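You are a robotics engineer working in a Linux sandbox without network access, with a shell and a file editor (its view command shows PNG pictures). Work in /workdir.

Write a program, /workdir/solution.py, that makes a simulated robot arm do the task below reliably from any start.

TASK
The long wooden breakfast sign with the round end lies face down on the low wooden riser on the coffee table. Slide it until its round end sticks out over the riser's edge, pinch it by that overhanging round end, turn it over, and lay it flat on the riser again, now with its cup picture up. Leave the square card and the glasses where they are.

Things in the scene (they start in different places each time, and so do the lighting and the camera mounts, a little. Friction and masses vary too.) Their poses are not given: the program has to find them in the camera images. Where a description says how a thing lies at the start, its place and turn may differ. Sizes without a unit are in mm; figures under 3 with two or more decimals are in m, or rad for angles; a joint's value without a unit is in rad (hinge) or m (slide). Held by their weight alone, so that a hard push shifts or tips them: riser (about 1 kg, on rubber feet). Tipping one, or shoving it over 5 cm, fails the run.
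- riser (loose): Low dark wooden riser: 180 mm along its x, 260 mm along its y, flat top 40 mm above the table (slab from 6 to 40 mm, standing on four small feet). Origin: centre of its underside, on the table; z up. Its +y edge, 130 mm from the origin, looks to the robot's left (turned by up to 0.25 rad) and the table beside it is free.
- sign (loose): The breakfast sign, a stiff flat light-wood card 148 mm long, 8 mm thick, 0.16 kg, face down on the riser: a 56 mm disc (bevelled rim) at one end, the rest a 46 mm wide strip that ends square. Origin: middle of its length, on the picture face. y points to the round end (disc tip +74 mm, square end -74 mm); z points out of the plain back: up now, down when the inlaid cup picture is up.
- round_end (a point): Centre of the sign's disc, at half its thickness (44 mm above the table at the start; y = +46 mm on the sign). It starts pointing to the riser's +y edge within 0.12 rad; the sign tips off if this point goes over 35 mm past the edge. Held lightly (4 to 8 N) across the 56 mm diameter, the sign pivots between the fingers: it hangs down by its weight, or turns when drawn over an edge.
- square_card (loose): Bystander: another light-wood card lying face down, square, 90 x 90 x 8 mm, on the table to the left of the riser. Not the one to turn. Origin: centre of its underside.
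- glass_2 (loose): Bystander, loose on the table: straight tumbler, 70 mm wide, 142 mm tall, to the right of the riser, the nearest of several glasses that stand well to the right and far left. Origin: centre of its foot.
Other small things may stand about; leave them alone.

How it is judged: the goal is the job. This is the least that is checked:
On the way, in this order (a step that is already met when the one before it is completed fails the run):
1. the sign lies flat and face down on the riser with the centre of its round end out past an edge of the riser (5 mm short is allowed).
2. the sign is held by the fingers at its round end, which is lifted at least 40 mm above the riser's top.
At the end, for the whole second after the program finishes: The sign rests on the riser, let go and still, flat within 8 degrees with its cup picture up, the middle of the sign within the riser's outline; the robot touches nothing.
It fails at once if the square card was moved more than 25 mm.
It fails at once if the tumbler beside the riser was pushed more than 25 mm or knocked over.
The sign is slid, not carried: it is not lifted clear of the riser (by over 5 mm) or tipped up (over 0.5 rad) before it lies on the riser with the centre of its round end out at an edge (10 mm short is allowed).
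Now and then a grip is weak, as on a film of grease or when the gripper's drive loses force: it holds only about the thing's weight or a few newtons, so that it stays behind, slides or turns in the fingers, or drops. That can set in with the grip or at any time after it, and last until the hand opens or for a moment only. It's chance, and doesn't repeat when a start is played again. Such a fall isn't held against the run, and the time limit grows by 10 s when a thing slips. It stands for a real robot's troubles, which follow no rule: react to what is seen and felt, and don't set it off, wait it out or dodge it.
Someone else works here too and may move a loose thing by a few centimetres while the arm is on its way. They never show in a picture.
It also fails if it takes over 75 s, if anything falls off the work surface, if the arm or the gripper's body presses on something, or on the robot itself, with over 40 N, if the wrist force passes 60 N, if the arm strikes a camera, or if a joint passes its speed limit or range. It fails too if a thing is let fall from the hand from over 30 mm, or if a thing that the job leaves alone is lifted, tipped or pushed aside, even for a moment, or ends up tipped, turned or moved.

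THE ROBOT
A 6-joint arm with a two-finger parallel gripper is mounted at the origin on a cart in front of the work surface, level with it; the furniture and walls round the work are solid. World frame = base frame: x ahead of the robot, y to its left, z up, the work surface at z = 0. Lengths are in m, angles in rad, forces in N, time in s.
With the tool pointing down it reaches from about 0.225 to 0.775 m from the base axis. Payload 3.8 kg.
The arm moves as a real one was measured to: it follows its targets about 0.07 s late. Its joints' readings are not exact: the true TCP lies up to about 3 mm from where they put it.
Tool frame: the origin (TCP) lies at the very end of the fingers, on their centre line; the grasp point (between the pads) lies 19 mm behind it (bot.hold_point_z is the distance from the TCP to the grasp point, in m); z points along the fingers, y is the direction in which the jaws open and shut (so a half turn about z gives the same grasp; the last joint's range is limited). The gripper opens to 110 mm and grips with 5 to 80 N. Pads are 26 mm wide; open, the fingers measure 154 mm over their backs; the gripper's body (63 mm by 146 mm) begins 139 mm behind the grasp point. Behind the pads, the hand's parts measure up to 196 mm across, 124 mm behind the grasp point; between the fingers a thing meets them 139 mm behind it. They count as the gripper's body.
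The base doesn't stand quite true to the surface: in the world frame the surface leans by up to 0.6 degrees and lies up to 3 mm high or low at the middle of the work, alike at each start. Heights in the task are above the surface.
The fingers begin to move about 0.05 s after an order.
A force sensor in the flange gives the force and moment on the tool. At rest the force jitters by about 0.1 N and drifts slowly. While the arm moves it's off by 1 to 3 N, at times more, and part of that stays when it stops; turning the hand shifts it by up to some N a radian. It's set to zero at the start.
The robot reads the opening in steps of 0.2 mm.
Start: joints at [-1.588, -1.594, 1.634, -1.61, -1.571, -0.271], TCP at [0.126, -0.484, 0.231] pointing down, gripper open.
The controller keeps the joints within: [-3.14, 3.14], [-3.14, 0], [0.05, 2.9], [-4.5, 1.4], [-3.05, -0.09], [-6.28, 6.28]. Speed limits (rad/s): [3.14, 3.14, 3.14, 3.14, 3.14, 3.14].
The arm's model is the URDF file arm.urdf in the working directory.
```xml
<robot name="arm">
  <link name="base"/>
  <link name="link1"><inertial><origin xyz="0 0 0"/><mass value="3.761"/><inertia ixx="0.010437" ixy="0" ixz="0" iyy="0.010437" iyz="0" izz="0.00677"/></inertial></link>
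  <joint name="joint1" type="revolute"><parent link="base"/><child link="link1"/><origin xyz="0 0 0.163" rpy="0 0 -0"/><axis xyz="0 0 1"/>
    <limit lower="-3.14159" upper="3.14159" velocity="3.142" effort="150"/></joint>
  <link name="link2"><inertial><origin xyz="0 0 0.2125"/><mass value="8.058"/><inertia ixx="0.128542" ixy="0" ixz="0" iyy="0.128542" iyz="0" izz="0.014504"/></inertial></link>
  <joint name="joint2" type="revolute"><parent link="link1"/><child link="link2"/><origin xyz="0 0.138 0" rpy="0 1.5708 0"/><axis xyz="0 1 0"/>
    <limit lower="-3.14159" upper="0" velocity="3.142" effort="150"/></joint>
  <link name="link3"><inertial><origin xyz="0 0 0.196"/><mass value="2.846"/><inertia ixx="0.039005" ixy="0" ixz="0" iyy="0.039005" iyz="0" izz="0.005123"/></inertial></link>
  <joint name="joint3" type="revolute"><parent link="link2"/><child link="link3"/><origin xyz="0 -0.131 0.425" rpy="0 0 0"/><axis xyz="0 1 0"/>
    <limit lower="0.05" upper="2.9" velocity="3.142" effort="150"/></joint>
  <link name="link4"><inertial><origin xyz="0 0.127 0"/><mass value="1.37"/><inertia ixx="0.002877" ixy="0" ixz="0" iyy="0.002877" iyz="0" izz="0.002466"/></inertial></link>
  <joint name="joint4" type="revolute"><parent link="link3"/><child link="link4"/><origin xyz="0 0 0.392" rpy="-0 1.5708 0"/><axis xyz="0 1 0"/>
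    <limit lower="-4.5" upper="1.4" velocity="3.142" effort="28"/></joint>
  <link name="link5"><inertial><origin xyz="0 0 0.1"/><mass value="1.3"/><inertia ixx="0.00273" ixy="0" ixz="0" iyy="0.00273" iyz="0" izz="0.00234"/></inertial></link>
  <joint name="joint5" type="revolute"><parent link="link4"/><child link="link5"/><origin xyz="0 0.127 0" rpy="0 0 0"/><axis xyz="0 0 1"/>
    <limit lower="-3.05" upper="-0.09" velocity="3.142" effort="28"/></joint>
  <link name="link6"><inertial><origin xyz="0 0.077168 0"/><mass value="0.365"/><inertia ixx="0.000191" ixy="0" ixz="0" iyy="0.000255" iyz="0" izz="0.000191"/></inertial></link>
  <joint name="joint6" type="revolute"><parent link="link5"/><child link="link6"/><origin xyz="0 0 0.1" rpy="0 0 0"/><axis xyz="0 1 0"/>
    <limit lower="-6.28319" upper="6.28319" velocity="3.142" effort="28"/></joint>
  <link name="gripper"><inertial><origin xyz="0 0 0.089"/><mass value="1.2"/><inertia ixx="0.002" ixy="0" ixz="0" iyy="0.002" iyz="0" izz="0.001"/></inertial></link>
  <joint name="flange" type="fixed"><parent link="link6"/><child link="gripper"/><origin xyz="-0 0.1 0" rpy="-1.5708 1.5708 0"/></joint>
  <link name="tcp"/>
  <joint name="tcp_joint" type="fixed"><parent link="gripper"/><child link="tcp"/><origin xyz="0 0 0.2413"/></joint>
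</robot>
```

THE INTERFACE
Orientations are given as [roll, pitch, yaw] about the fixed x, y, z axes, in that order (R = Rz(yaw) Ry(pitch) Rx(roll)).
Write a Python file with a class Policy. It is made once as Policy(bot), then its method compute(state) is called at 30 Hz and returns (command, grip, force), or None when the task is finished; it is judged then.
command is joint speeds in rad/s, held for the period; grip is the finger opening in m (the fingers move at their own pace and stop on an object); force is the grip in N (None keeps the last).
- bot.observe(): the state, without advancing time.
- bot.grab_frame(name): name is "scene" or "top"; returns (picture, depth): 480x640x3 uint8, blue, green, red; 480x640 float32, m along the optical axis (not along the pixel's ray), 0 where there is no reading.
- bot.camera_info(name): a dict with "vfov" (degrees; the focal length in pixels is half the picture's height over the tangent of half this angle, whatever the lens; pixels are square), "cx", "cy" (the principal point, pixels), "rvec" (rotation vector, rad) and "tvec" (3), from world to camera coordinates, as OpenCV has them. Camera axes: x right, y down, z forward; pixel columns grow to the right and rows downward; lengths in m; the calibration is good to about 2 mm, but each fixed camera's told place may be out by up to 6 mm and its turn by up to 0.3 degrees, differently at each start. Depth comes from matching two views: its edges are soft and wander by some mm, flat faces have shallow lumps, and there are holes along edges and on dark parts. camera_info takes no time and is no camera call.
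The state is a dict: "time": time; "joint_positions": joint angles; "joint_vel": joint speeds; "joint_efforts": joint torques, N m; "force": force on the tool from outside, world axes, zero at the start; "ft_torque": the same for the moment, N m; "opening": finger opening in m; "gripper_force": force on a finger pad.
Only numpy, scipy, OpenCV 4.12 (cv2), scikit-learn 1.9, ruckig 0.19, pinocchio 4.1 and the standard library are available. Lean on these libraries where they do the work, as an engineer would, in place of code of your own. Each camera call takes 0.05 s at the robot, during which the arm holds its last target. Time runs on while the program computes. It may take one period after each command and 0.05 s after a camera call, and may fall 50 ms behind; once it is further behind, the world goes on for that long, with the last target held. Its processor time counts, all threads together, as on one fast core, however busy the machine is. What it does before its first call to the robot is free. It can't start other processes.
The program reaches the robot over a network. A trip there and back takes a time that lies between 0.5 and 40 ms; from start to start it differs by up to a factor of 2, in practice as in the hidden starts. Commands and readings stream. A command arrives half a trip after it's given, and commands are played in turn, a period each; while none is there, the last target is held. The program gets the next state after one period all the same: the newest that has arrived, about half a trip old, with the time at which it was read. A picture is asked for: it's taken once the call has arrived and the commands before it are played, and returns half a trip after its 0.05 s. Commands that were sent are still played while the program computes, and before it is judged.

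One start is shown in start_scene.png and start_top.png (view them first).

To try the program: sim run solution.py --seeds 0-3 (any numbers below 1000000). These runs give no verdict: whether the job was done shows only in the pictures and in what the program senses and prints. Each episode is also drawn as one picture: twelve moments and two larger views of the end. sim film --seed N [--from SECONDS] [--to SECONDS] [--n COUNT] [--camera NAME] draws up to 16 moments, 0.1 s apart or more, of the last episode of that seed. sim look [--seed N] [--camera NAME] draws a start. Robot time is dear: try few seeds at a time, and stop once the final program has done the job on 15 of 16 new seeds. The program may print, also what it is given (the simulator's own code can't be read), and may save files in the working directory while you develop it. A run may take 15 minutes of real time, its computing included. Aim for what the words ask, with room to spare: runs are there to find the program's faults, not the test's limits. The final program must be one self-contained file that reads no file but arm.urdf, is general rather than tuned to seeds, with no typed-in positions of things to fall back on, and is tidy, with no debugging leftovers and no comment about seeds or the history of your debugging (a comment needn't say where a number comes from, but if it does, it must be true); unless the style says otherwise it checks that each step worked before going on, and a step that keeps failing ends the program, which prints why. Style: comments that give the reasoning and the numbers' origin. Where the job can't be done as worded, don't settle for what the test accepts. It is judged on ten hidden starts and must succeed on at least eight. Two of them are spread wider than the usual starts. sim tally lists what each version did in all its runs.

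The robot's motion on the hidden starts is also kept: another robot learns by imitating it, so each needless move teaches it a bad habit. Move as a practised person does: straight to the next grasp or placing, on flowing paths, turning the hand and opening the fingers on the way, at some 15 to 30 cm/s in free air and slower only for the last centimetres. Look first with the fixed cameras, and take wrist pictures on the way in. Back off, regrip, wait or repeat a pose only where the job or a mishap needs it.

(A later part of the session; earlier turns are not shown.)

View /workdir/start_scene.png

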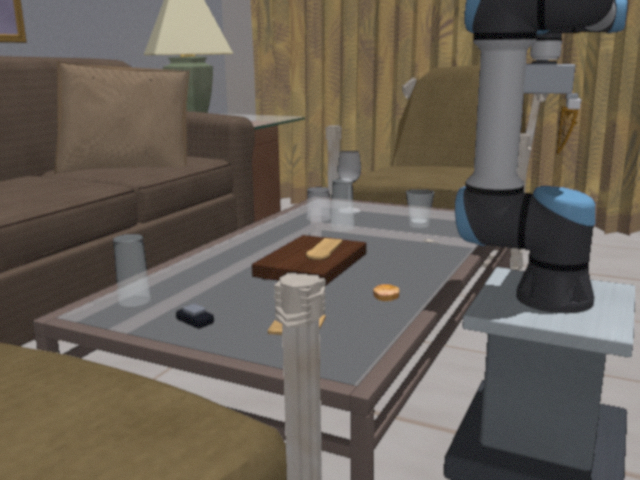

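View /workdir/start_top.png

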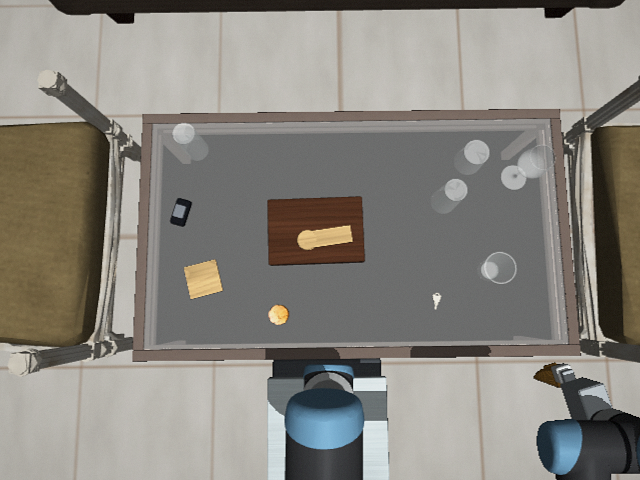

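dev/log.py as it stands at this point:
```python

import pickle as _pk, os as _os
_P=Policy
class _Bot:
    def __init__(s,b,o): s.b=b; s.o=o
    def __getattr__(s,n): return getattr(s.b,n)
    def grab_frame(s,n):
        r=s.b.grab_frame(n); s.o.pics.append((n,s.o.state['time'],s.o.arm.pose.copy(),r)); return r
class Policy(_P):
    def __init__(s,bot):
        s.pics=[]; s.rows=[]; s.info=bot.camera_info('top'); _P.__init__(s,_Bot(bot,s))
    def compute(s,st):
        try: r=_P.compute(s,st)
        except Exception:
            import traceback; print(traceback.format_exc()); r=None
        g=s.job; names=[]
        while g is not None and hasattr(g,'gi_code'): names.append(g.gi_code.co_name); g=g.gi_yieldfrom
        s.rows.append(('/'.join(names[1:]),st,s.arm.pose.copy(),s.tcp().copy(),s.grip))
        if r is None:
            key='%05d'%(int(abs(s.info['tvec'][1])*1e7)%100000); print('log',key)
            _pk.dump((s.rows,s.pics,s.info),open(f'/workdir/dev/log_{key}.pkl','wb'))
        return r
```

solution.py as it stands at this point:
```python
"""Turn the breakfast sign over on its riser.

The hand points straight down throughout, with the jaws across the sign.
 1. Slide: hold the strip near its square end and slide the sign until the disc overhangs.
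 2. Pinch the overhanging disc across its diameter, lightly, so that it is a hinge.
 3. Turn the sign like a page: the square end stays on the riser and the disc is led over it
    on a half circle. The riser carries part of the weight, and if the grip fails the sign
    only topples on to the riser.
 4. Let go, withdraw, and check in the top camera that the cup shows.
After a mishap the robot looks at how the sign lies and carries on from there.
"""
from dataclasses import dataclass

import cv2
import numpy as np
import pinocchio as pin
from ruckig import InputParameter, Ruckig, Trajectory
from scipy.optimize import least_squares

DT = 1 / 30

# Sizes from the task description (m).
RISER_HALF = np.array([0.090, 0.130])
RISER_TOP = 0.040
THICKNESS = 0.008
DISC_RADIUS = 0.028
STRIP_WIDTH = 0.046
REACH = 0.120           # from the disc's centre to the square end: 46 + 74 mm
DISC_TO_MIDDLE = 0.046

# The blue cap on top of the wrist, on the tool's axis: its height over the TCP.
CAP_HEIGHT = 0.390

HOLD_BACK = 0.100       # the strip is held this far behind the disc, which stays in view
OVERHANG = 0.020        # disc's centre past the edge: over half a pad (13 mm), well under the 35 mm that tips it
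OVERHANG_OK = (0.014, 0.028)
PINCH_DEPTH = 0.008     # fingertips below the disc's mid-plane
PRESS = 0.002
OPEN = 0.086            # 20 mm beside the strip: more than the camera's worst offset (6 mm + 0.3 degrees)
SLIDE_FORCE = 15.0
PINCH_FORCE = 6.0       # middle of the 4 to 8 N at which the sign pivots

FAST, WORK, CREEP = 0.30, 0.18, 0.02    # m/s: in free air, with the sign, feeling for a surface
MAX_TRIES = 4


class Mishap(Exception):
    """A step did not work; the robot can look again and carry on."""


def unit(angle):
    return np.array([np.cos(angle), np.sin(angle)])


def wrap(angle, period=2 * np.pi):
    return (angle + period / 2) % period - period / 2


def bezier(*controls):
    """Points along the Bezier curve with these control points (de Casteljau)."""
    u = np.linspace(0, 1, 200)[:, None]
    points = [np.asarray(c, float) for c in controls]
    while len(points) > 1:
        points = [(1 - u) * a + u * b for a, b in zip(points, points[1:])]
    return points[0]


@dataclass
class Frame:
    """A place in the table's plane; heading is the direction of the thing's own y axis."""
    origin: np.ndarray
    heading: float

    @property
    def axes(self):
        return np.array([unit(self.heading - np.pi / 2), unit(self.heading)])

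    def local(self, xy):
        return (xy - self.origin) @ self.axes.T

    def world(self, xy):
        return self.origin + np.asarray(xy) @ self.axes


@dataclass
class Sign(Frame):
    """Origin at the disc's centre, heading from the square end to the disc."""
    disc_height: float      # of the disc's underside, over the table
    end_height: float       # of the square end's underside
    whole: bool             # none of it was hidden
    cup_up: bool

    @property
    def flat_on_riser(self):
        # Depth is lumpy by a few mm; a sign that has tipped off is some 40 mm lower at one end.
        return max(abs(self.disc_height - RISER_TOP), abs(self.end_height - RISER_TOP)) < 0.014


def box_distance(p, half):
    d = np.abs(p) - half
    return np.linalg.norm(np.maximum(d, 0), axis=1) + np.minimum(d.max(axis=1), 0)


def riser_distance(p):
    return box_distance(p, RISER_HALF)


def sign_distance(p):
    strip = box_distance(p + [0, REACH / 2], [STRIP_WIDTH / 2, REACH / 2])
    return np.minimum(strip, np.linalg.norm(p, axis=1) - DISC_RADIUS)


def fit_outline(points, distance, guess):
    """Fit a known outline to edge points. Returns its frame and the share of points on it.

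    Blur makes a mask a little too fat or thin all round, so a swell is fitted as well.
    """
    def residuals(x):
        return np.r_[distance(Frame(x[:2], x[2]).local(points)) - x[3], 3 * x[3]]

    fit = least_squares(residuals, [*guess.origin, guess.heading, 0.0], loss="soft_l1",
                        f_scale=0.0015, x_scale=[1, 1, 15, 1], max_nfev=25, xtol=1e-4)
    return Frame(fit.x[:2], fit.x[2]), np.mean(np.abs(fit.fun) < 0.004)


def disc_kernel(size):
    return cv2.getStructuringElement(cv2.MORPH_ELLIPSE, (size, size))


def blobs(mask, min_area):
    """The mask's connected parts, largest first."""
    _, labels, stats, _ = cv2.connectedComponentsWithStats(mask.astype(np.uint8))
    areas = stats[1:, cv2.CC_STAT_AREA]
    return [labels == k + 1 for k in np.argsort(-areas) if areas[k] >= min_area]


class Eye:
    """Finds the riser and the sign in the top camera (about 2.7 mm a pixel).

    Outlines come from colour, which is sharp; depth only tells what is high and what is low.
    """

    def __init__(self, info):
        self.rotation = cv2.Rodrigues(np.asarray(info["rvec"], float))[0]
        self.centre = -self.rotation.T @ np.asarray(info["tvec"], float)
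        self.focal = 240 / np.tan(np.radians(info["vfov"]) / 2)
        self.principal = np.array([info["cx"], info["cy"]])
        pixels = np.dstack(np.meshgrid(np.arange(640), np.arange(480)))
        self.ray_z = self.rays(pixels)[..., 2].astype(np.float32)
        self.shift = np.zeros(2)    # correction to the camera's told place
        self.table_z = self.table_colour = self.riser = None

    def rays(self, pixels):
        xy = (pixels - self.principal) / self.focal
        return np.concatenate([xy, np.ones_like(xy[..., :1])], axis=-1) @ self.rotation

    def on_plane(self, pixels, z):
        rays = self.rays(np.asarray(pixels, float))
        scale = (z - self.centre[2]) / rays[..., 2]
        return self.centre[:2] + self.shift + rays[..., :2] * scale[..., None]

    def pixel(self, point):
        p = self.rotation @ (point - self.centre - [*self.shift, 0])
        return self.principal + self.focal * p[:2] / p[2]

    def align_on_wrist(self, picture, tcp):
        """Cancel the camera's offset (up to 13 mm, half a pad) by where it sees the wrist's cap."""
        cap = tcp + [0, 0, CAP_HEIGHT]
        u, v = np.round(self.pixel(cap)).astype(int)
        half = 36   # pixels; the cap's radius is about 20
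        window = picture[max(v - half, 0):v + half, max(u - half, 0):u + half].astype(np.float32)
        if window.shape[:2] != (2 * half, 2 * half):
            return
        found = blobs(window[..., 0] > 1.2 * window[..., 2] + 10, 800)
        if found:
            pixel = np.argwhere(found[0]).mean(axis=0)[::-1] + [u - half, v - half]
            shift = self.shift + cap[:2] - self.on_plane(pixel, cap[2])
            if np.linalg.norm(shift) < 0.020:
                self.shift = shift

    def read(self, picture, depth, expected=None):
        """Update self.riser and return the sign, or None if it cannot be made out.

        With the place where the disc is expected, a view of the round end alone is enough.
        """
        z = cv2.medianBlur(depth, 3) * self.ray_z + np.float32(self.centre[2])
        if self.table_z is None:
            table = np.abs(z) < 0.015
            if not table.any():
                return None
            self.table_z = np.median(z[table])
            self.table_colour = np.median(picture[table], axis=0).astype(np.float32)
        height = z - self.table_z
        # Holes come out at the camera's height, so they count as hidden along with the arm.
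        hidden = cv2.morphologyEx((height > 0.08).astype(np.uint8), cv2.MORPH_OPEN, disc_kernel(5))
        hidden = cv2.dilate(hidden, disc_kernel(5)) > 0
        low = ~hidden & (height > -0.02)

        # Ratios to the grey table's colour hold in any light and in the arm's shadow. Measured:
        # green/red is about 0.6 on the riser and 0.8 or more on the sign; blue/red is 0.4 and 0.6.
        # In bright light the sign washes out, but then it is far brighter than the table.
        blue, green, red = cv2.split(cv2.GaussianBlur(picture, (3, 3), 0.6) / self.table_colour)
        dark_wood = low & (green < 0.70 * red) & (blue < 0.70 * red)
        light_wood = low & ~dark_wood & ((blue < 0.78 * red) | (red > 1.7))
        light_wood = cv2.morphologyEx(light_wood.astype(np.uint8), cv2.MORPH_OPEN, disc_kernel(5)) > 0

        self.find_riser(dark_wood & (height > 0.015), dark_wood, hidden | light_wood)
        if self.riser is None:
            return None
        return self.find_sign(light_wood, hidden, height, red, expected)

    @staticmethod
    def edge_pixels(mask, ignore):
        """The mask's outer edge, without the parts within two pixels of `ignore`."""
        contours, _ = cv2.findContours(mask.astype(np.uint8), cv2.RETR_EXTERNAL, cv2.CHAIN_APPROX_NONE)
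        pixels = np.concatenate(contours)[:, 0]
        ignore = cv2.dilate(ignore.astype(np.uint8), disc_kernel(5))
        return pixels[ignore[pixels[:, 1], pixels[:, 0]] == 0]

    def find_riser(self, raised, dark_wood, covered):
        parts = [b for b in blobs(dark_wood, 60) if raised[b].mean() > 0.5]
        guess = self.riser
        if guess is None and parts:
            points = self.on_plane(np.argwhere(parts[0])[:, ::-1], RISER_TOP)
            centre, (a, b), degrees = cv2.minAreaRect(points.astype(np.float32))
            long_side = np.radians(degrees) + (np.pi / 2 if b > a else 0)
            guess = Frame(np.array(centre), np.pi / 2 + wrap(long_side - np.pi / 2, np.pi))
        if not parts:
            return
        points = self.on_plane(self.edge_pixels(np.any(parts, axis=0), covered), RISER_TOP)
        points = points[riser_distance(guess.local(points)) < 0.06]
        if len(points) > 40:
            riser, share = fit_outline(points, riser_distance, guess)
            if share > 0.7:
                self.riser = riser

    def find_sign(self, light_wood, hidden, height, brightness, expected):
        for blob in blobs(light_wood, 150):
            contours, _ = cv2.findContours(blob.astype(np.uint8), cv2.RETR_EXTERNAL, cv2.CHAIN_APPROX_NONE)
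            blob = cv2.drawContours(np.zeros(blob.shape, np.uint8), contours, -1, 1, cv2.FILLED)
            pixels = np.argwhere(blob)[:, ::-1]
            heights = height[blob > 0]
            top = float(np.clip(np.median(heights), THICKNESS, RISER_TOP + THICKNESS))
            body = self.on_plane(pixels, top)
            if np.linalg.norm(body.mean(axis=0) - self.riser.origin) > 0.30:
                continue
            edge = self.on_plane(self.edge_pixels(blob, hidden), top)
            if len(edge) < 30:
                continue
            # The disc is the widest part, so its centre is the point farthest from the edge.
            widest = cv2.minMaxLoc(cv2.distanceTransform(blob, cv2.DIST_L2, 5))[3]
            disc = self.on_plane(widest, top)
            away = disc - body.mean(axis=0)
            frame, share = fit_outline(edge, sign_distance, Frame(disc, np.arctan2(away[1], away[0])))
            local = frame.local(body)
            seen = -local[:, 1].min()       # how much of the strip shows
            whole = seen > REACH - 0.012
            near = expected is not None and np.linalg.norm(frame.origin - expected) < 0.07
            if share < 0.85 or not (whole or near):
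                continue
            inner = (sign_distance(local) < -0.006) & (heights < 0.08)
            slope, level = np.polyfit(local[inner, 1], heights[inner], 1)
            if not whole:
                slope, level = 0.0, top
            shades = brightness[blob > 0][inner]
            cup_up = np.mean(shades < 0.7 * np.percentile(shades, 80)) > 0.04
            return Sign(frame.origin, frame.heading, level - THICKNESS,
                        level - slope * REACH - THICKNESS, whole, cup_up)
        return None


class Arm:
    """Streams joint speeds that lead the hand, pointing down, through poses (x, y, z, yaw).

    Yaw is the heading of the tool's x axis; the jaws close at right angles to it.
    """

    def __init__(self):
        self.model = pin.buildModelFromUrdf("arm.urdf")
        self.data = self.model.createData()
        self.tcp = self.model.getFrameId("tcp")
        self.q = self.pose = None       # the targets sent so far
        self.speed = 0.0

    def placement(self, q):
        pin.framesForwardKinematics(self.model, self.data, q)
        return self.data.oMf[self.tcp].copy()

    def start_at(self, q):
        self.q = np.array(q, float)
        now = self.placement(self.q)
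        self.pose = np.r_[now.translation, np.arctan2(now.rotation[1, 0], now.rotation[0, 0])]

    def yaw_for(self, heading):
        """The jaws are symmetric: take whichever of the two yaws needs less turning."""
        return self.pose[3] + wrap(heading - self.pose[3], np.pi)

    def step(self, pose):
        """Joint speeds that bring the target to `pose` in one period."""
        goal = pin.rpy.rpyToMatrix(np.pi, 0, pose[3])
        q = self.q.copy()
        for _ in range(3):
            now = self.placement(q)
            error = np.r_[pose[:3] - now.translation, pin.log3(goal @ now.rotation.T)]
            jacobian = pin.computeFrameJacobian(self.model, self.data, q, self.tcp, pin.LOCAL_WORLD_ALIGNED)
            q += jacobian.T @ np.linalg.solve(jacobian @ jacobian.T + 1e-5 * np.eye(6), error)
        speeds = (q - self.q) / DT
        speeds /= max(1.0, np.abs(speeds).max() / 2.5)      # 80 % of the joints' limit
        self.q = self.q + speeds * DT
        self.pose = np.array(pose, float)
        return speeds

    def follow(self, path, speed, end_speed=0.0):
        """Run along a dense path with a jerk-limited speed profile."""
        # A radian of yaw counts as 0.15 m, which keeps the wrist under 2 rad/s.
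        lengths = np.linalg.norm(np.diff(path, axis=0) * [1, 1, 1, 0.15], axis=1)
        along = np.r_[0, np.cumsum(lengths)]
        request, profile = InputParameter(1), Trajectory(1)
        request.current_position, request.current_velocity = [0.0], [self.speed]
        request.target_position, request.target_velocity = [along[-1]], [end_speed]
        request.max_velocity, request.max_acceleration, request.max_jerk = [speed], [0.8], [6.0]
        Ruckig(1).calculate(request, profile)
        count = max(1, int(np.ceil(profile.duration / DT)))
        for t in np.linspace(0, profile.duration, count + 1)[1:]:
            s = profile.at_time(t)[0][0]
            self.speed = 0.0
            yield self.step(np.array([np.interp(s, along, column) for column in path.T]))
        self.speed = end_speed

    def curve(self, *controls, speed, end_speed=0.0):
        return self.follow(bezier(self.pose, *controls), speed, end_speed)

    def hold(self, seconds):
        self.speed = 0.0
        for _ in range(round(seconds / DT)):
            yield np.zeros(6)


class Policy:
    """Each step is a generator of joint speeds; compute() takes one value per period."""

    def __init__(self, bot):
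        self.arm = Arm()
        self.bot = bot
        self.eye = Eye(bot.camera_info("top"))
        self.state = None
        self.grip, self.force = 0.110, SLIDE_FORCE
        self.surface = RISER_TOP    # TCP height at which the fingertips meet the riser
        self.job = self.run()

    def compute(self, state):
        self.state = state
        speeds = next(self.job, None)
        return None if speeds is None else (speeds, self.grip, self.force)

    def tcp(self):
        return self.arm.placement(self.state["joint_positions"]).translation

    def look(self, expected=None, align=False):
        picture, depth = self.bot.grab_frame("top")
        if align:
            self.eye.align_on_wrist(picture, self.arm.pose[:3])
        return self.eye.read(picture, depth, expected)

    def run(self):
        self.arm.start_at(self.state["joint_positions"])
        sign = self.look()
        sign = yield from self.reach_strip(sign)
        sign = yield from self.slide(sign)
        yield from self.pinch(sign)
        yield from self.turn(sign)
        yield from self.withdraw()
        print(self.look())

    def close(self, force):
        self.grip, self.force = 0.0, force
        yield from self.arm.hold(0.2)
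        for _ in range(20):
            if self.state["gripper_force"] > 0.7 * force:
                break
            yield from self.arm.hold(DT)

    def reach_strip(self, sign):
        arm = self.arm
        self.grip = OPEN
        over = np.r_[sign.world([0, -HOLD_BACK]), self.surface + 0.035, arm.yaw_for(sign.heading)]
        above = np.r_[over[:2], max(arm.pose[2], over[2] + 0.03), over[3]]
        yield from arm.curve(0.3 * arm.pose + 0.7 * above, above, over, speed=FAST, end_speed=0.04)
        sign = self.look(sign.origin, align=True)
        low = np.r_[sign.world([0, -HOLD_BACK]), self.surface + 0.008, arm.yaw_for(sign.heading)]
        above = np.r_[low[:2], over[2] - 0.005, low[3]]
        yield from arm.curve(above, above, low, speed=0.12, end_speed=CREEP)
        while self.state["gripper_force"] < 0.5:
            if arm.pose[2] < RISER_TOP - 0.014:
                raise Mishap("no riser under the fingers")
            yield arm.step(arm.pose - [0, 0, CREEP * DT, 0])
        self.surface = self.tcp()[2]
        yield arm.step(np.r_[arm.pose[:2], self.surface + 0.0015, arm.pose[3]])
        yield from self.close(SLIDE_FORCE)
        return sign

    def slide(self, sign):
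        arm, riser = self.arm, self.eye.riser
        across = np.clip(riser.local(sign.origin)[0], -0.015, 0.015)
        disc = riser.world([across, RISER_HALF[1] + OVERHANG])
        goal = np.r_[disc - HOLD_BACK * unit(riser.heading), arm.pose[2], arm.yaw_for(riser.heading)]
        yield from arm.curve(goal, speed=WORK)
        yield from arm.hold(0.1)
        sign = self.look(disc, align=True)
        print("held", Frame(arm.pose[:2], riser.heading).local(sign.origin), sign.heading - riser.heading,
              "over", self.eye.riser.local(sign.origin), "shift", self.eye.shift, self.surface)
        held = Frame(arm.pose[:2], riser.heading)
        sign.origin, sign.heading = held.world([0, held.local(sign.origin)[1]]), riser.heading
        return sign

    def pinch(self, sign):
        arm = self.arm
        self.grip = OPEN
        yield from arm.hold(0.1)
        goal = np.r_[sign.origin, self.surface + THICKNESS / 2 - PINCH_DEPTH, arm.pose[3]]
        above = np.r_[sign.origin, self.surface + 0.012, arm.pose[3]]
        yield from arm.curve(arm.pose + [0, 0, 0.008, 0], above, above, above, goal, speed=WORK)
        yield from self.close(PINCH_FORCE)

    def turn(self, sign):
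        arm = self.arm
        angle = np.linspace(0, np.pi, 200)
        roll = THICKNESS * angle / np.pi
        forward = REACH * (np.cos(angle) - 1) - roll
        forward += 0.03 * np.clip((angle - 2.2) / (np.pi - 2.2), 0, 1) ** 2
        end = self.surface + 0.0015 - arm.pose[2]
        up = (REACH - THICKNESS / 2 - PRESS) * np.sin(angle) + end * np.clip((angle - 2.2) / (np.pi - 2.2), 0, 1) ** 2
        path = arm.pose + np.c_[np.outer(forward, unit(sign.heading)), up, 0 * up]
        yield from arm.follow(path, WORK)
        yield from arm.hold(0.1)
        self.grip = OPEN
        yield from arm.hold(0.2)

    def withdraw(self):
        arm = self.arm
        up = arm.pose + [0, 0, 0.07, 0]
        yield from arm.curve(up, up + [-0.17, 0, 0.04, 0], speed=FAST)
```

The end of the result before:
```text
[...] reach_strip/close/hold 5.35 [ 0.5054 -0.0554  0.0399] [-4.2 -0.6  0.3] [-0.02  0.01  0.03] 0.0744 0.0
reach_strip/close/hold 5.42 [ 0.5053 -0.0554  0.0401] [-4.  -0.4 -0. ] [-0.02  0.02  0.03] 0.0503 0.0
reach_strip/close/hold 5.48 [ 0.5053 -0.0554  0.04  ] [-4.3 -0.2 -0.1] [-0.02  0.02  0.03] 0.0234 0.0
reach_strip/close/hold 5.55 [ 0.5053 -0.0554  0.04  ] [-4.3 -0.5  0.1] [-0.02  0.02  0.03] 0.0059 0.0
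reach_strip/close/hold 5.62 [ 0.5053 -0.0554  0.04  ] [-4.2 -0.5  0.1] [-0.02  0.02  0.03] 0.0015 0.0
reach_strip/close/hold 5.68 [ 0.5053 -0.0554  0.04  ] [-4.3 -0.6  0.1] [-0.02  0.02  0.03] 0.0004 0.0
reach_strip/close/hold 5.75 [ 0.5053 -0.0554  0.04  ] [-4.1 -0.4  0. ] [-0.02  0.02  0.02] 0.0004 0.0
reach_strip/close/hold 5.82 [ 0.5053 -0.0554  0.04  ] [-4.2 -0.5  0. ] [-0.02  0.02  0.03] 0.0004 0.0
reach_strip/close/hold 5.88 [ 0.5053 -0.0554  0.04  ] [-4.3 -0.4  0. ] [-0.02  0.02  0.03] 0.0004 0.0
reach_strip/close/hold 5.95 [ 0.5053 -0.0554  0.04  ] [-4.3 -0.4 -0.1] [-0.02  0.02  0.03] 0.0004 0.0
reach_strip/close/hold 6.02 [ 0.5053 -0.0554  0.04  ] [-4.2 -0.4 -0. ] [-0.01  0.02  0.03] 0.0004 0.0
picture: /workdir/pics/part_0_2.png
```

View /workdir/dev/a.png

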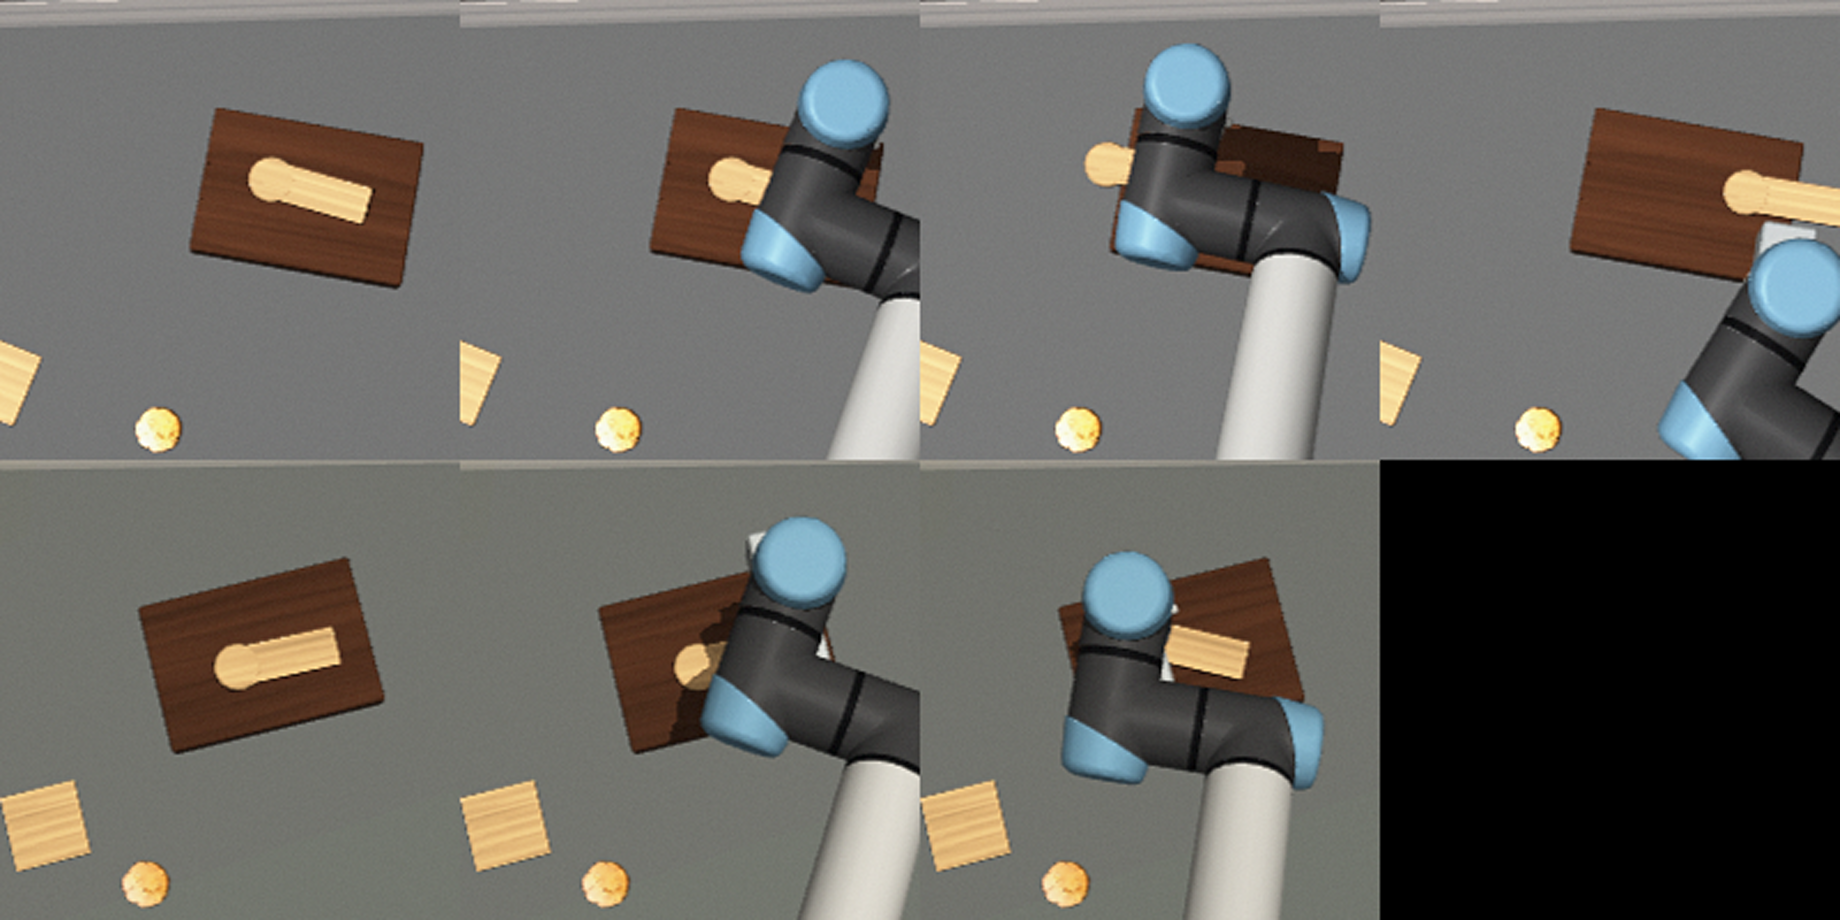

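```bash
cd /workdir; python - <<'E'
s=open('solution.py').read()
head,rest=s.split('class Arm:')
head=head.replace("from scipy.optimize","from scipy.interpolate import PchipInterpolator\nfrom scipy.optimize")
a=head.index('HOLD_BACK ='); b=head.index('class Mishap')
head=head[:a]+'''HOLD_BACK = 0.100       # the strip is held this far behind the disc, which stays in view
OVERHANG = 0.020        # of the disc's centre: over half a pad (13 mm), well under the 35 mm that tips it
OVERHANG_OK = (0.013, 0.029)
PINCH_DEPTH = 0.009     # fingertips past the disc's centre
GAP = 0.0015            # left between the fingertips and the riser
OPEN = 0.086            # 20 mm beside the strip: more than the camera's worst offset (6 mm + 0.3 degrees)
HOLD_FORCE = 20.0
PINCH_FORCE = 5.0       # within the 4 to 8 N at which the sign pivots

# Lean of the hand (rad), positive with the wrist towards where the round end points.
SLIDE_LEAN = -0.14      # takes the wrist out of the top camera's view of the sign
# Friction in the pinch stalls the sign short of upright (measured: 20 degrees at 6 N), so between
# these two middle angles of the sign the hand swings through 45 degrees and takes it over the top.
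# Before and after, the leans are such that the wrist goes about straight up and down.
TURN_ANGLES = [0.0, 1.0, 1.95, np.pi]
TURN_LEANS = [0.42, 0.58, -0.21, 0.0]

FAST, WORK, CREEP = 0.30, 0.20, 0.02    # m/s: in free air, with the sign, feeling for a surface
MAX_TRIES = 5
LAST_TRY_TIME = 60.0    # s; a try takes up to 14 s of the 75 s allowed


'''+head[b:]
head=head.replace("DISC_TO_MIDDLE = 0.046\n","DISC_TO_MIDDLE = 0.046\nPAD_HALF_WIDTH = 0.013\n")
head=head.replace('''    whole: bool             # none of it was hidden
''','''    whole: bool             # none of it was hidden
''').replace('''    @property
    def flat_on_riser''','''    @property
    def middle(self):
        return self.world([0, -DISC_TO_MIDDLE])

    @property
    def flat_on_riser''')
head=head.replace('''def align_on_wrist(self, picture, tcp):''','''def align_on_wrist(self, picture, cap):''').replace("        cap = tcp + [0, 0, CAP_HEIGHT]\n","")
head=head.replace('''            if share < 0.85 or not (whole or near):''','''            # With under 45 mm of it behind the disc's centre in view, the heading is unsure.
            if share < 0.85 or not (whole or (near and seen > 0.045)):''')
head=head.replace("a view of the round end alone is enough","the square end may be hidden")
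head=head.replace('''def bezier''','''def smoothstep(x, low, high):
    u = np.clip((x - low) / (high - low), 0, 1)
    return u * u * (3 - 2 * u)


def bezier''')
rest='''class Arm:
    """Streams joint speeds that lead the TCP through poses (x, y, z, yaw, lean).

    Yaw is the heading of the tool's x axis. Lean tilts the hand about the jaws' closing
    direction, which so stays level.
    """

    def __init__(self):
        self.model = pin.buildModelFromUrdf("arm.urdf")
        self.data = self.model.createData()
        self.tcp = self.model.getFrameId("tcp")
        self.q = self.pose = None       # the last target sent
        self.rate = np.zeros(5)         # its change in the last period
        self.speed = 0.0                # path speed handed on to the next move

    def placement(self, q):
        pin.framesForwardKinematics(self.model, self.data, q)
        return self.data.oMf[self.tcp].copy()

    def start_at(self, q):
        self.q = np.array(q, float)
        now = self.placement(self.q)
        self.pose = np.r_[now.translation, np.arctan2(now.rotation[1, 0], now.rotation[0, 0]), 0.0]

    def aim(self, xy, z, heading, lean):
        """The pose with the jaws across `heading`, in whichever of the two yaws is nearer."""
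        yaw = self.pose[3] + wrap(heading - self.pose[3], np.pi)
        return np.r_[xy, z, yaw, lean * np.cos(yaw - heading)]

    def step(self, pose):
        """Joint speeds that bring the target to `pose` in one period."""
        goal = pin.rpy.rpyToMatrix(np.pi, pose[4], pose[3])
        q = self.q.copy()
        for _ in range(3):
            now = self.placement(q)
            error = np.r_[pose[:3] - now.translation, pin.log3(goal @ now.rotation.T)]
            jacobian = pin.computeFrameJacobian(self.model, self.data, q, self.tcp, pin.LOCAL_WORLD_ALIGNED)
            q += jacobian.T @ np.linalg.solve(jacobian @ jacobian.T + 1e-5 * np.eye(6), error)
        q = np.clip(q, self.model.lowerPositionLimit + 0.05, self.model.upperPositionLimit - 0.05)
        speeds = (q - self.q) / DT
        speeds /= max(1.0, np.abs(speeds).max() / 2.5)      # 80 % of the joints' limit
        self.q = self.q + speeds * DT
        self.rate, self.pose = pose - self.pose, np.array(pose, float)
        return speeds

    def follow(self, path, speed, end_speed=0.0):
        """Run along a dense path with a jerk-limited speed profile."""
        # Turns count as distance: yaw so as to stay under 2 rad/s, lean by how far the hand's body swings.
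        lengths = np.linalg.norm(np.diff(path, axis=0) * [1, 1, 1, 0.15, 0.2], axis=1)
        along = np.r_[0, np.cumsum(lengths)]
        request, profile = InputParameter(1), Trajectory(1)
        request.current_position, request.current_velocity = [0.0], [self.speed]
        request.target_position, request.target_velocity = [along[-1]], [end_speed]
        request.max_velocity, request.max_acceleration, request.max_jerk = [speed], [0.8], [6.0]
        Ruckig(1).calculate(request, profile)
        self.speed = 0.0
        count = max(1, int(np.ceil(profile.duration / DT)))
        for t in np.linspace(0, profile.duration, count + 1)[1:]:
            s = profile.at_time(t)[0][0]
            yield self.step(np.array([np.interp(s, along, column) for column in path.T]))
        self.speed = end_speed

    def curve(self, *controls, speed, end_speed=0.0):
        return self.follow(bezier(self.pose, *controls), speed, end_speed)

    def brake(self):
        rate = self.rate
        for share in (0.75, 0.5, 0.25):
            yield self.step(self.pose + share * rate)

    def hold(self, seconds):
        self.speed, self.rate = 0.0, np.zeros(5)
        for _ in range(round(seconds / DT)):
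            yield np.zeros(6)


def raised(pose, dz):
    return pose + [0, 0, dz, 0, 0]


def corner_drop(lean):
    """How far the lower corner of a leaning fingertip lies under the TCP."""
    return PAD_HALF_WIDTH * abs(np.sin(lean))


class Policy:
    """Each step is a generator of joint speeds; compute() takes one value per period."""

    def __init__(self, bot):
        self.arm = Arm()
        self.bot = bot
        self.eye = Eye(bot.camera_info("top"))
        self.state = None
        self.grip, self.force = OPEN, HOLD_FORCE
        self.surface = RISER_TOP    # the riser's top, in the arm's own reckoning once it has been felt
        self.surface_felt = False
        self.job = self.run()

    def compute(self, state):
        self.state = state
        speeds = next(self.job, None)
        return None if speeds is None else (speeds, self.grip, self.force)

    def run(self):
        self.arm.start_at(self.state["joint_positions"])
        sign = self.look() or self.look()
        for _ in range(MAX_TRIES):
            if sign is None:
                print("Stopped: the sign cannot be made out in the top camera.")
                return
            if self.state["time"] > LAST_TRY_TIME:
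                break
            try:
                yield from self.advance(sign)
            except Mishap as why:
                print(f"Mishap at {self.state['time']:.1f} s: {why}.")
            sign = yield from self.withdraw_and_look()
            if sign is not None and sign.cup_up and self.lies_safely(sign):
                print("Done: the sign lies on the riser with its cup up.")
                return
        print("Stopped: out of tries or time, and the sign does not lie cup up on the riser.")

    def advance(self, sign):
        """Do what the way the sign lies calls for."""
        if not sign.flat_on_riser:
            yield from self.put_back(sign)
        elif sign.cup_up:
            sign = yield from self.hold_strip((yield from self.approach(sign)))
            riser = self.eye.riser
            heading = sign.heading + wrap(riser.heading - sign.heading, np.pi)
            yield from self.slide(sign, Frame(riser.origin + DISC_TO_MIDDLE * unit(heading), heading))
        else:
            if not self.overhangs(sign):
                sign = yield from self.slide_out((yield from self.approach(sign)))
            yield from self.pinch(sign)
            yield from self.turn(sign)

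    # Sensing

    def tcp(self):
        return self.arm.placement(self.state["joint_positions"]).translation

    def look(self, expected=None, align=False):
        picture, depth = self.bot.grab_frame("top")
        if align:
            self.eye.align_on_wrist(picture, self.arm.placement(self.arm.q).act(np.array([0, 0, -CAP_HEIGHT])))
        return self.eye.read(picture, depth, expected)

    def overhangs(self, sign):
        """Whether the disc is out over the +y edge, with the riser behind it to turn the sign on."""
        riser = self.eye.riser
        across, along = riser.local(sign.origin)
        landing = riser.local(sign.world([0, -2 * REACH]))
        return (OVERHANG_OK[0] < along - RISER_HALF[1] < OVERHANG_OK[1] and landing[1] < 0
                and max(abs(across), abs(landing[0])) < RISER_HALF[0] - DISC_RADIUS)

    def lies_safely(self, sign):
        """Flat on the riser, with its middle a disc's radius or more inside the outline."""
        return sign.flat_on_riser and riser_distance(self.eye.riser.local(sign.middle[None]))[0] < -DISC_RADIUS

    def watched(self, move, holding=False):
        """Run a move, but break off if the hand meets something or loses what it holds."""
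        resting = self.state["force"].copy()
        for speeds in move:
            yield speeds
            # The sensor errs by a few newtons in motion; a pinched sign slips at about 10 N.
            if np.linalg.norm(self.state["force"] - resting) > 22:
                raise Mishap("the hand ran into something")
            if holding and self.state["opening"] < 0.030:
                yield from self.arm.brake()
                raise Mishap("the sign slipped out of the fingers")

    def close(self, force, width):
        """Close on something `width` wide. The soft pads read up to 3 mm less than the true width."""
        self.grip, self.force = 0.0, force
        yield from self.arm.hold(0.2)
        previous = np.inf
        while previous - self.state["opening"] > 0.001:
            previous = self.state["opening"]
            yield from self.arm.hold(DT)
        if not -0.006 < self.state["opening"] - width < 0.004:
            raise Mishap(f"the fingers closed to {1000 * self.state['opening']:.0f} mm, not {1000 * width:.0f} mm")

    def release(self):
        self.grip = OPEN
        yield from self.arm.hold(0.1)

    def feel_down(self, floor):
        """Creep down until a fingertip touches; returns the TCP's height then, or None at `floor`."""
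        arm, resting = self.arm, self.state["force"][2]
        while arm.pose[2] > floor:
            yield arm.step(raised(arm.pose, -CREEP * DT))
            # The pads feel a touch first, and free of the wrist sensor's errors.
            if self.state["gripper_force"] > 0.5 or self.state["force"][2] > resting + 6:
                return self.tcp()[2]
        return None

    # Steps

    def approach(self, sign):
        """Swing in behind the square end and look again, as things may have been moved meanwhile."""
        arm = self.arm
        over = arm.aim(sign.world([0, -HOLD_BACK - 0.025]), self.surface + 0.040, sign.heading, SLIDE_LEAN)
        # The curve keeps its height until it is over the riser, clear of the glasses.
        above = raised(over, max(arm.pose[2] - over[2], 0.03))
        yield from arm.curve(0.3 * arm.pose + 0.7 * above, above, over, speed=FAST, end_speed=0.04)
        sign = self.look(sign.origin, align=True)
        if sign is None or not sign.flat_on_riser:
            raise Mishap("the sign is no longer where it was")
        return sign

    def hold_strip(self, sign):
        """Take the strip between the fingertips, which end just over the riser."""
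        arm, drop = self.arm, corner_drop(SLIDE_LEAN)
        # Until it has been felt, the riser's height is unsure by 7 mm (table 3, its lean 1, arm 3).
        margin = GAP if self.surface_felt else 0.008
        low = arm.aim(sign.world([0, -HOLD_BACK]), self.surface + drop + margin, sign.heading, SLIDE_LEAN)
        above = raised(low, 0.018)
        yield from self.watched(arm.curve(above, above, low, speed=0.15, end_speed=0 if self.surface_felt else CREEP))
        surface = self.surface
        if not self.surface_felt:
            touch = yield from self.feel_down(RISER_TOP - 0.012)
            if touch is None:
                raise Mishap("no riser under the fingers")
            surface = touch - drop
            yield arm.step(raised(arm.pose, touch + GAP - arm.pose[2]))
        yield from self.close(HOLD_FORCE, STRIP_WIDTH)
        # Only now is it sure that the fingers touched the riser and not the sign.
        self.surface, self.surface_felt = surface, True
        return sign

    def slide(self, sign, goal):
        """Slide the held sign to `goal`, its middle on a straight line."""
        arm = self.arm
        u = np.linspace(0, 1, 50)
        turn = wrap(goal.heading - sign.heading) * u
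        lever = (HOLD_BACK - DISC_TO_MIDDLE) * unit(sign.heading + turn).T
        xy = np.outer(u, goal.world([0, -DISC_TO_MIDDLE]) - sign.middle) - lever + lever[0]
        yield from self.watched(arm.follow(arm.pose + np.c_[xy, 0 * u, turn, 0 * u], WORK), holding=True)
        yield from arm.hold(0.1)

    def slide_out(self, sign):
        """Slide the disc out over the edge. If the sign stays behind, take a fresh hold."""
        for _ in range(3):
            yield from self.hold_strip(sign)
            riser = self.eye.riser
            # On the way it is squared to the riser and brought near its centre line, for room to turn it.
            across = np.clip(riser.local(sign.origin)[0], -0.015, 0.015)
            goal = Frame(riser.world([across, RISER_HALF[1] + OVERHANG]), riser.heading)
            yield from self.slide(sign, goal)
            sign = self.look(goal.origin, align=True)
            if sign is None or not sign.flat_on_riser:
                raise Mishap("the sign did not come along to the edge")
            yield from self.release()
            if self.overhangs(sign):
                return sign
            print(f"Mishap at {self.state['time']:.1f} s: the sign slipped in the fingers while sliding.")
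        raise Mishap("the sign keeps slipping on the way to the edge")

    def pinch_pose(self, disc, z, heading, lean):
        """The pose with the disc's centre PINCH_DEPTH up the pads."""
        xy = disc - PINCH_DEPTH * np.sin(lean) * unit(heading)
        return self.arm.aim(xy, z - PINCH_DEPTH * np.cos(lean), heading, lean)

    def pinch(self, sign):
        """Move the open fingers along the sign and down round the disc, and close them lightly."""
        arm = self.arm
        goal = self.pinch_pose(sign.origin, self.surface + THICKNESS / 2, sign.heading, TURN_LEANS[0])
        above = raised(goal, 0.028)
        yield from self.watched(arm.curve(raised(arm.pose, 0.015), above, above, goal, speed=0.25))
        yield from self.close(PINCH_FORCE, 2 * DISC_RADIUS)

    def turn(self, sign):
        """Lead the disc on a half circle over the square end, and let go just above the riser."""
        angle = np.linspace(0, np.pi, 200)
        lean = PchipInterpolator(TURN_ANGLES, TURN_LEANS)(angle)
        # Rolling over its square end, the sign also advances by its thickness.
        forward = REACH * (np.cos(angle) - 1) - THICKNESS * smoothstep(angle, 1.0, 2.1)
        # From 125 degrees on the square end slides freely; giving way there ends nearer the riser's middle.
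        forward += 0.025 * smoothstep(angle, 2.2, np.pi)
        # Over the top the square end is kept just off the riser, where it would hold the sign back.
        up = REACH * np.sin(angle) + THICKNESS / 2 * np.abs(np.cos(angle))
        up += 0.004 * smoothstep(angle, 0.7, 1.1) * (1 - smoothstep(angle, 1.8, 2.2))
        up = REACH * np.sin(angle) + THICKNESS / 2
        # The fingertips reach the riser first; the disc drops the last few millimetres.
        up += (PINCH_DEPTH + GAP - THICKNESS / 2) * smoothstep(angle, 2.2, np.pi)
        path = np.array([self.pinch_pose(sign.world([0, f]), self.surface + z, sign.heading, a)
                         for f, z, a in zip(forward, up, lean)])
        yield from self.watched(self.arm.follow(path, WORK), holding=True)
        yield from self.arm.hold(0.1)

    def put_back(self, sign):
        """Pick up a sign that has fallen off the riser and lay it on it again, the same side up."""
        arm, riser = self.arm, self.eye.riser
        slope = np.arctan2(sign.end_height - sign.disc_height, REACH)
        under = sign.disc_height + (sign.end_height - sign.disc_height) * DISC_TO_MIDDLE / REACH
        z = under + self.surface - RISER_TOP
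        # Held at its middle, square to its face, the sign does not pivot.
        xy = sign.world([0, -DISC_TO_MIDDLE * np.cos(slope)])
        low = arm.aim(xy, z + 0.010, sign.heading, slope)
        above = raised(low, 0.08)
        yield from self.watched(arm.curve(above, above, low, speed=FAST, end_speed=CREEP))
        touch = yield from self.feel_down(z - 0.003)
        if touch is not None:
            yield arm.step(raised(arm.pose, touch + GAP - arm.pose[2]))
        yield from self.close(2 * HOLD_FORCE, STRIP_WIDTH)
        # Face down, the round end must point to the +y edge; cup up, either way along the riser will do.
        turn = wrap(riser.heading - sign.heading, np.pi if sign.cup_up else 2 * np.pi)
        goal = np.r_[riser.origin, self.surface + 0.008, arm.pose[3] + turn, 0.0]
        up, above = raised(arm.pose, self.surface + 0.06 - arm.pose[2]), raised(goal, 0.03)
        yield from self.watched(arm.curve(up, up, above, above, goal, speed=WORK, end_speed=CREEP), holding=True)
        yield from self.feel_down(self.surface + GAP) if False else arm.curve(raised(goal, GAP - 0.008), speed=CREEP)
        yield from arm.hold(0.1)

    def withdraw_and_look(self):
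        """Let go and draw back towards the base until the top camera sees the whole sign."""
        arm, camera = self.arm, self.eye.centre
        yield from self.release()
        z = self.surface + 0.11
        start = arm.pose.copy()
        for distance in (0.15, 0.26):
            # The wrist is much nearer the camera than the table is, so it hides a place farther out.
            x = start[0] - distance
            x = min(x, camera[0] + (x - camera[0]) * (1 - (z + CAP_HEIGHT) / camera[2]))
            goal = np.r_[max(x, 0.28), start[1], z, start[3], 0.0]
            up = raised(arm.pose, max(0.0, z - 0.02 - arm.pose[2]))
            yield from arm.curve(up, goal, speed=FAST)
            sign = self.look()
            if sign is not None:
                return sign
        return None
'''
rest=rest.replace('''        up = REACH * np.sin(angle) + THICKNESS / 2 * np.abs(np.cos(angle))
        up += 0.004 * smoothstep(angle, 0.7, 1.1) * (1 - smoothstep(angle, 1.8, 2.2))
''','').replace("yield from self.feel_down(self.surface + GAP) if False else arm.curve","yield from arm.curve")
open('solution.py','w').write(head+rest)
s=open('dev/log.py').read()
s=s.replace("    def compute(s,st):","""    def look(s,expected=None,align=False):
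        r=_P.look(s,expected,align); f=lambda x:np.round(x,4)
        if r is None: print(' look',round(s.state['time'],1),None)
        else: print(' look',round(s.state['time'],1),'disc',f(r.origin),'h',f(r.heading),'inriser',f(s.eye.riser.local(r.origin)),f(wrap(r.heading-s.eye.riser.heading)),'z',f([r.disc_height,r.end_height]),int(r.whole),int(r.cup_up),'hand',f(Frame(s.arm.pose[:2],r.heading).local(r.origin)),'shift',f(s.eye.shift),'surf',f(s.surface))
        return r
    def compute(s,st):""")
open('dev/log.py','w').write(s)
E
sed -i 's/^MAX_TRIES = 5/MAX_TRIES = 1/' solution.py; cat solution.py dev/log.py > dev/t.py; sed -i 's/^MAX_TRIES = 1/MAX_TRIES = 5/' solution.py; sim run dev/t.py --seeds 1-3
```

```text
seed 1: ran (12.58 s)
  peaks (forces smoothed over 0.04 s; joint_speed as a share of its limit): {'wrist_N': 6.31, 'joint_speed': 0.3}
  printed:
     look 0.0 disc [0.5671 0.022 ] h 1.7689 inriser [-0.0089  0.0304] -0.0252 z [0.041  0.0377] 1 0 hand [0.5325 0.4092] shift [0. 0.] surf 0.04
     look 2.8 disc [0.5745 0.0143] h 1.7707 inriser [-0.0091  0.0314] -0.0231 z [0.0417 0.0385] 1 1 hand [0.006 0.116] shift [ 0.0075 -0.0072] surf 0.04
     look 5.4 disc [0.549  0.1321] h 1.8478 inriser [-0.0101  0.1492] 0.0538 z [0.0395 0.0395] 0 1 hand [0.0066 0.1016] shift [ 0.008  -0.0059] surf 0.0379
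     look 11.2 disc [ 0.6148 -0.0831] h -1.2291 inriser [ 0.0075 -0.0752] -3.025 z [0.0395 0.0403] 1 1 hand [-0.1888  0.0679] shift [ 0.008  -0.0059] surf 0.0379
    Done: the sign lies on the riser with its cup up.
    log 79411
seed 2: ran (12.4 s)
  peaks (forces smoothed over 0.04 s; joint_speed as a share of its limit): {'wrist_N': 10.6, 'joint_speed': 0.29}
  printed:
     look 0.0 disc [ 0.6196 -0.015 ] h 1.2617 inriser [0.0122 0.0457] -0.1031 z [0.0395 0.0412] 1 0 hand [0.3279 0.597 ] shift [0. 0.] surf 0.04
     look 2.7 disc [ 0.6173 -0.0164] h 1.2616 inriser [0.0121 0.0474] -0.1028 z [0.0403 0.0405] 1 0 hand [-0.0018  0.123 ] shift [-0.0023 -0.0015] surf 0.04
     look 5.2 disc [0.6392 0.0843] h 1.4131 inriser [0.0124 0.1484] 0.0468 z [0.04 0.04] 0 0 hand [0.0058 0.1003] shift [-0.0015 -0.0013] surf 0.0383
     look 11.0 disc [ 0.609  -0.1368] h -1.6817 inriser [ 0.0275 -0.0739] -3.0494 z [0.0404 0.0387] 1 1 hand [-0.2015 -0.0216] shift [-0.0015 -0.0013] surf 0.0383
    Done: the sign lies on the riser with its cup up.
    log 51057
seed 3: ran (12.62 s)
  peaks (forces smoothed over 0.04 s; joint_speed as a share of its limit): {'wrist_N': 7.04, 'joint_speed': 0.29}
  printed:
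     look 0.0 disc [0.5584 0.0756] h 1.5308 inriser [-0.0192  0.0309] -0.0836 z [0.0402 0.0379] 1 0 hand [0.4101 0.5764] shift [0. 0.] surf 0.04
     look 2.8 disc [0.5594 0.0776] h 1.5375 inriser [-0.0195  0.0317] -0.0756 z [0.0405 0.0386] 1 0 hand [0.0018 0.1271] shift [0.0013 0.0024] surf 0.04
     look 5.5 disc [0.5595 0.1984] h 1.6556 inriser [-0.0158  0.1501] 0.0387 z [0.0395 0.0395] 0 0 hand [0.0051 0.1023] shift [0.0025 0.0037] surf 0.0385
     look 11.2 disc [ 0.5826 -0.0254] h -1.4485 inriser [-0.0022 -0.0746] -3.0643 z [0.0402 0.0396] 1 1 hand [-0.1847  0.0243] shift [0.0025 0.0037] surf 0.0385
    Done: the sign lies on the riser with its cup up.
    log 20455
seed 1 drawn, picture: /workdir/pics/film_12_1.png
seed 2 drawn, picture: /workdir/pics/film_12_2.png
seed 3 drawn, picture: /workdir/pics/film_12_3.png
3 run
```

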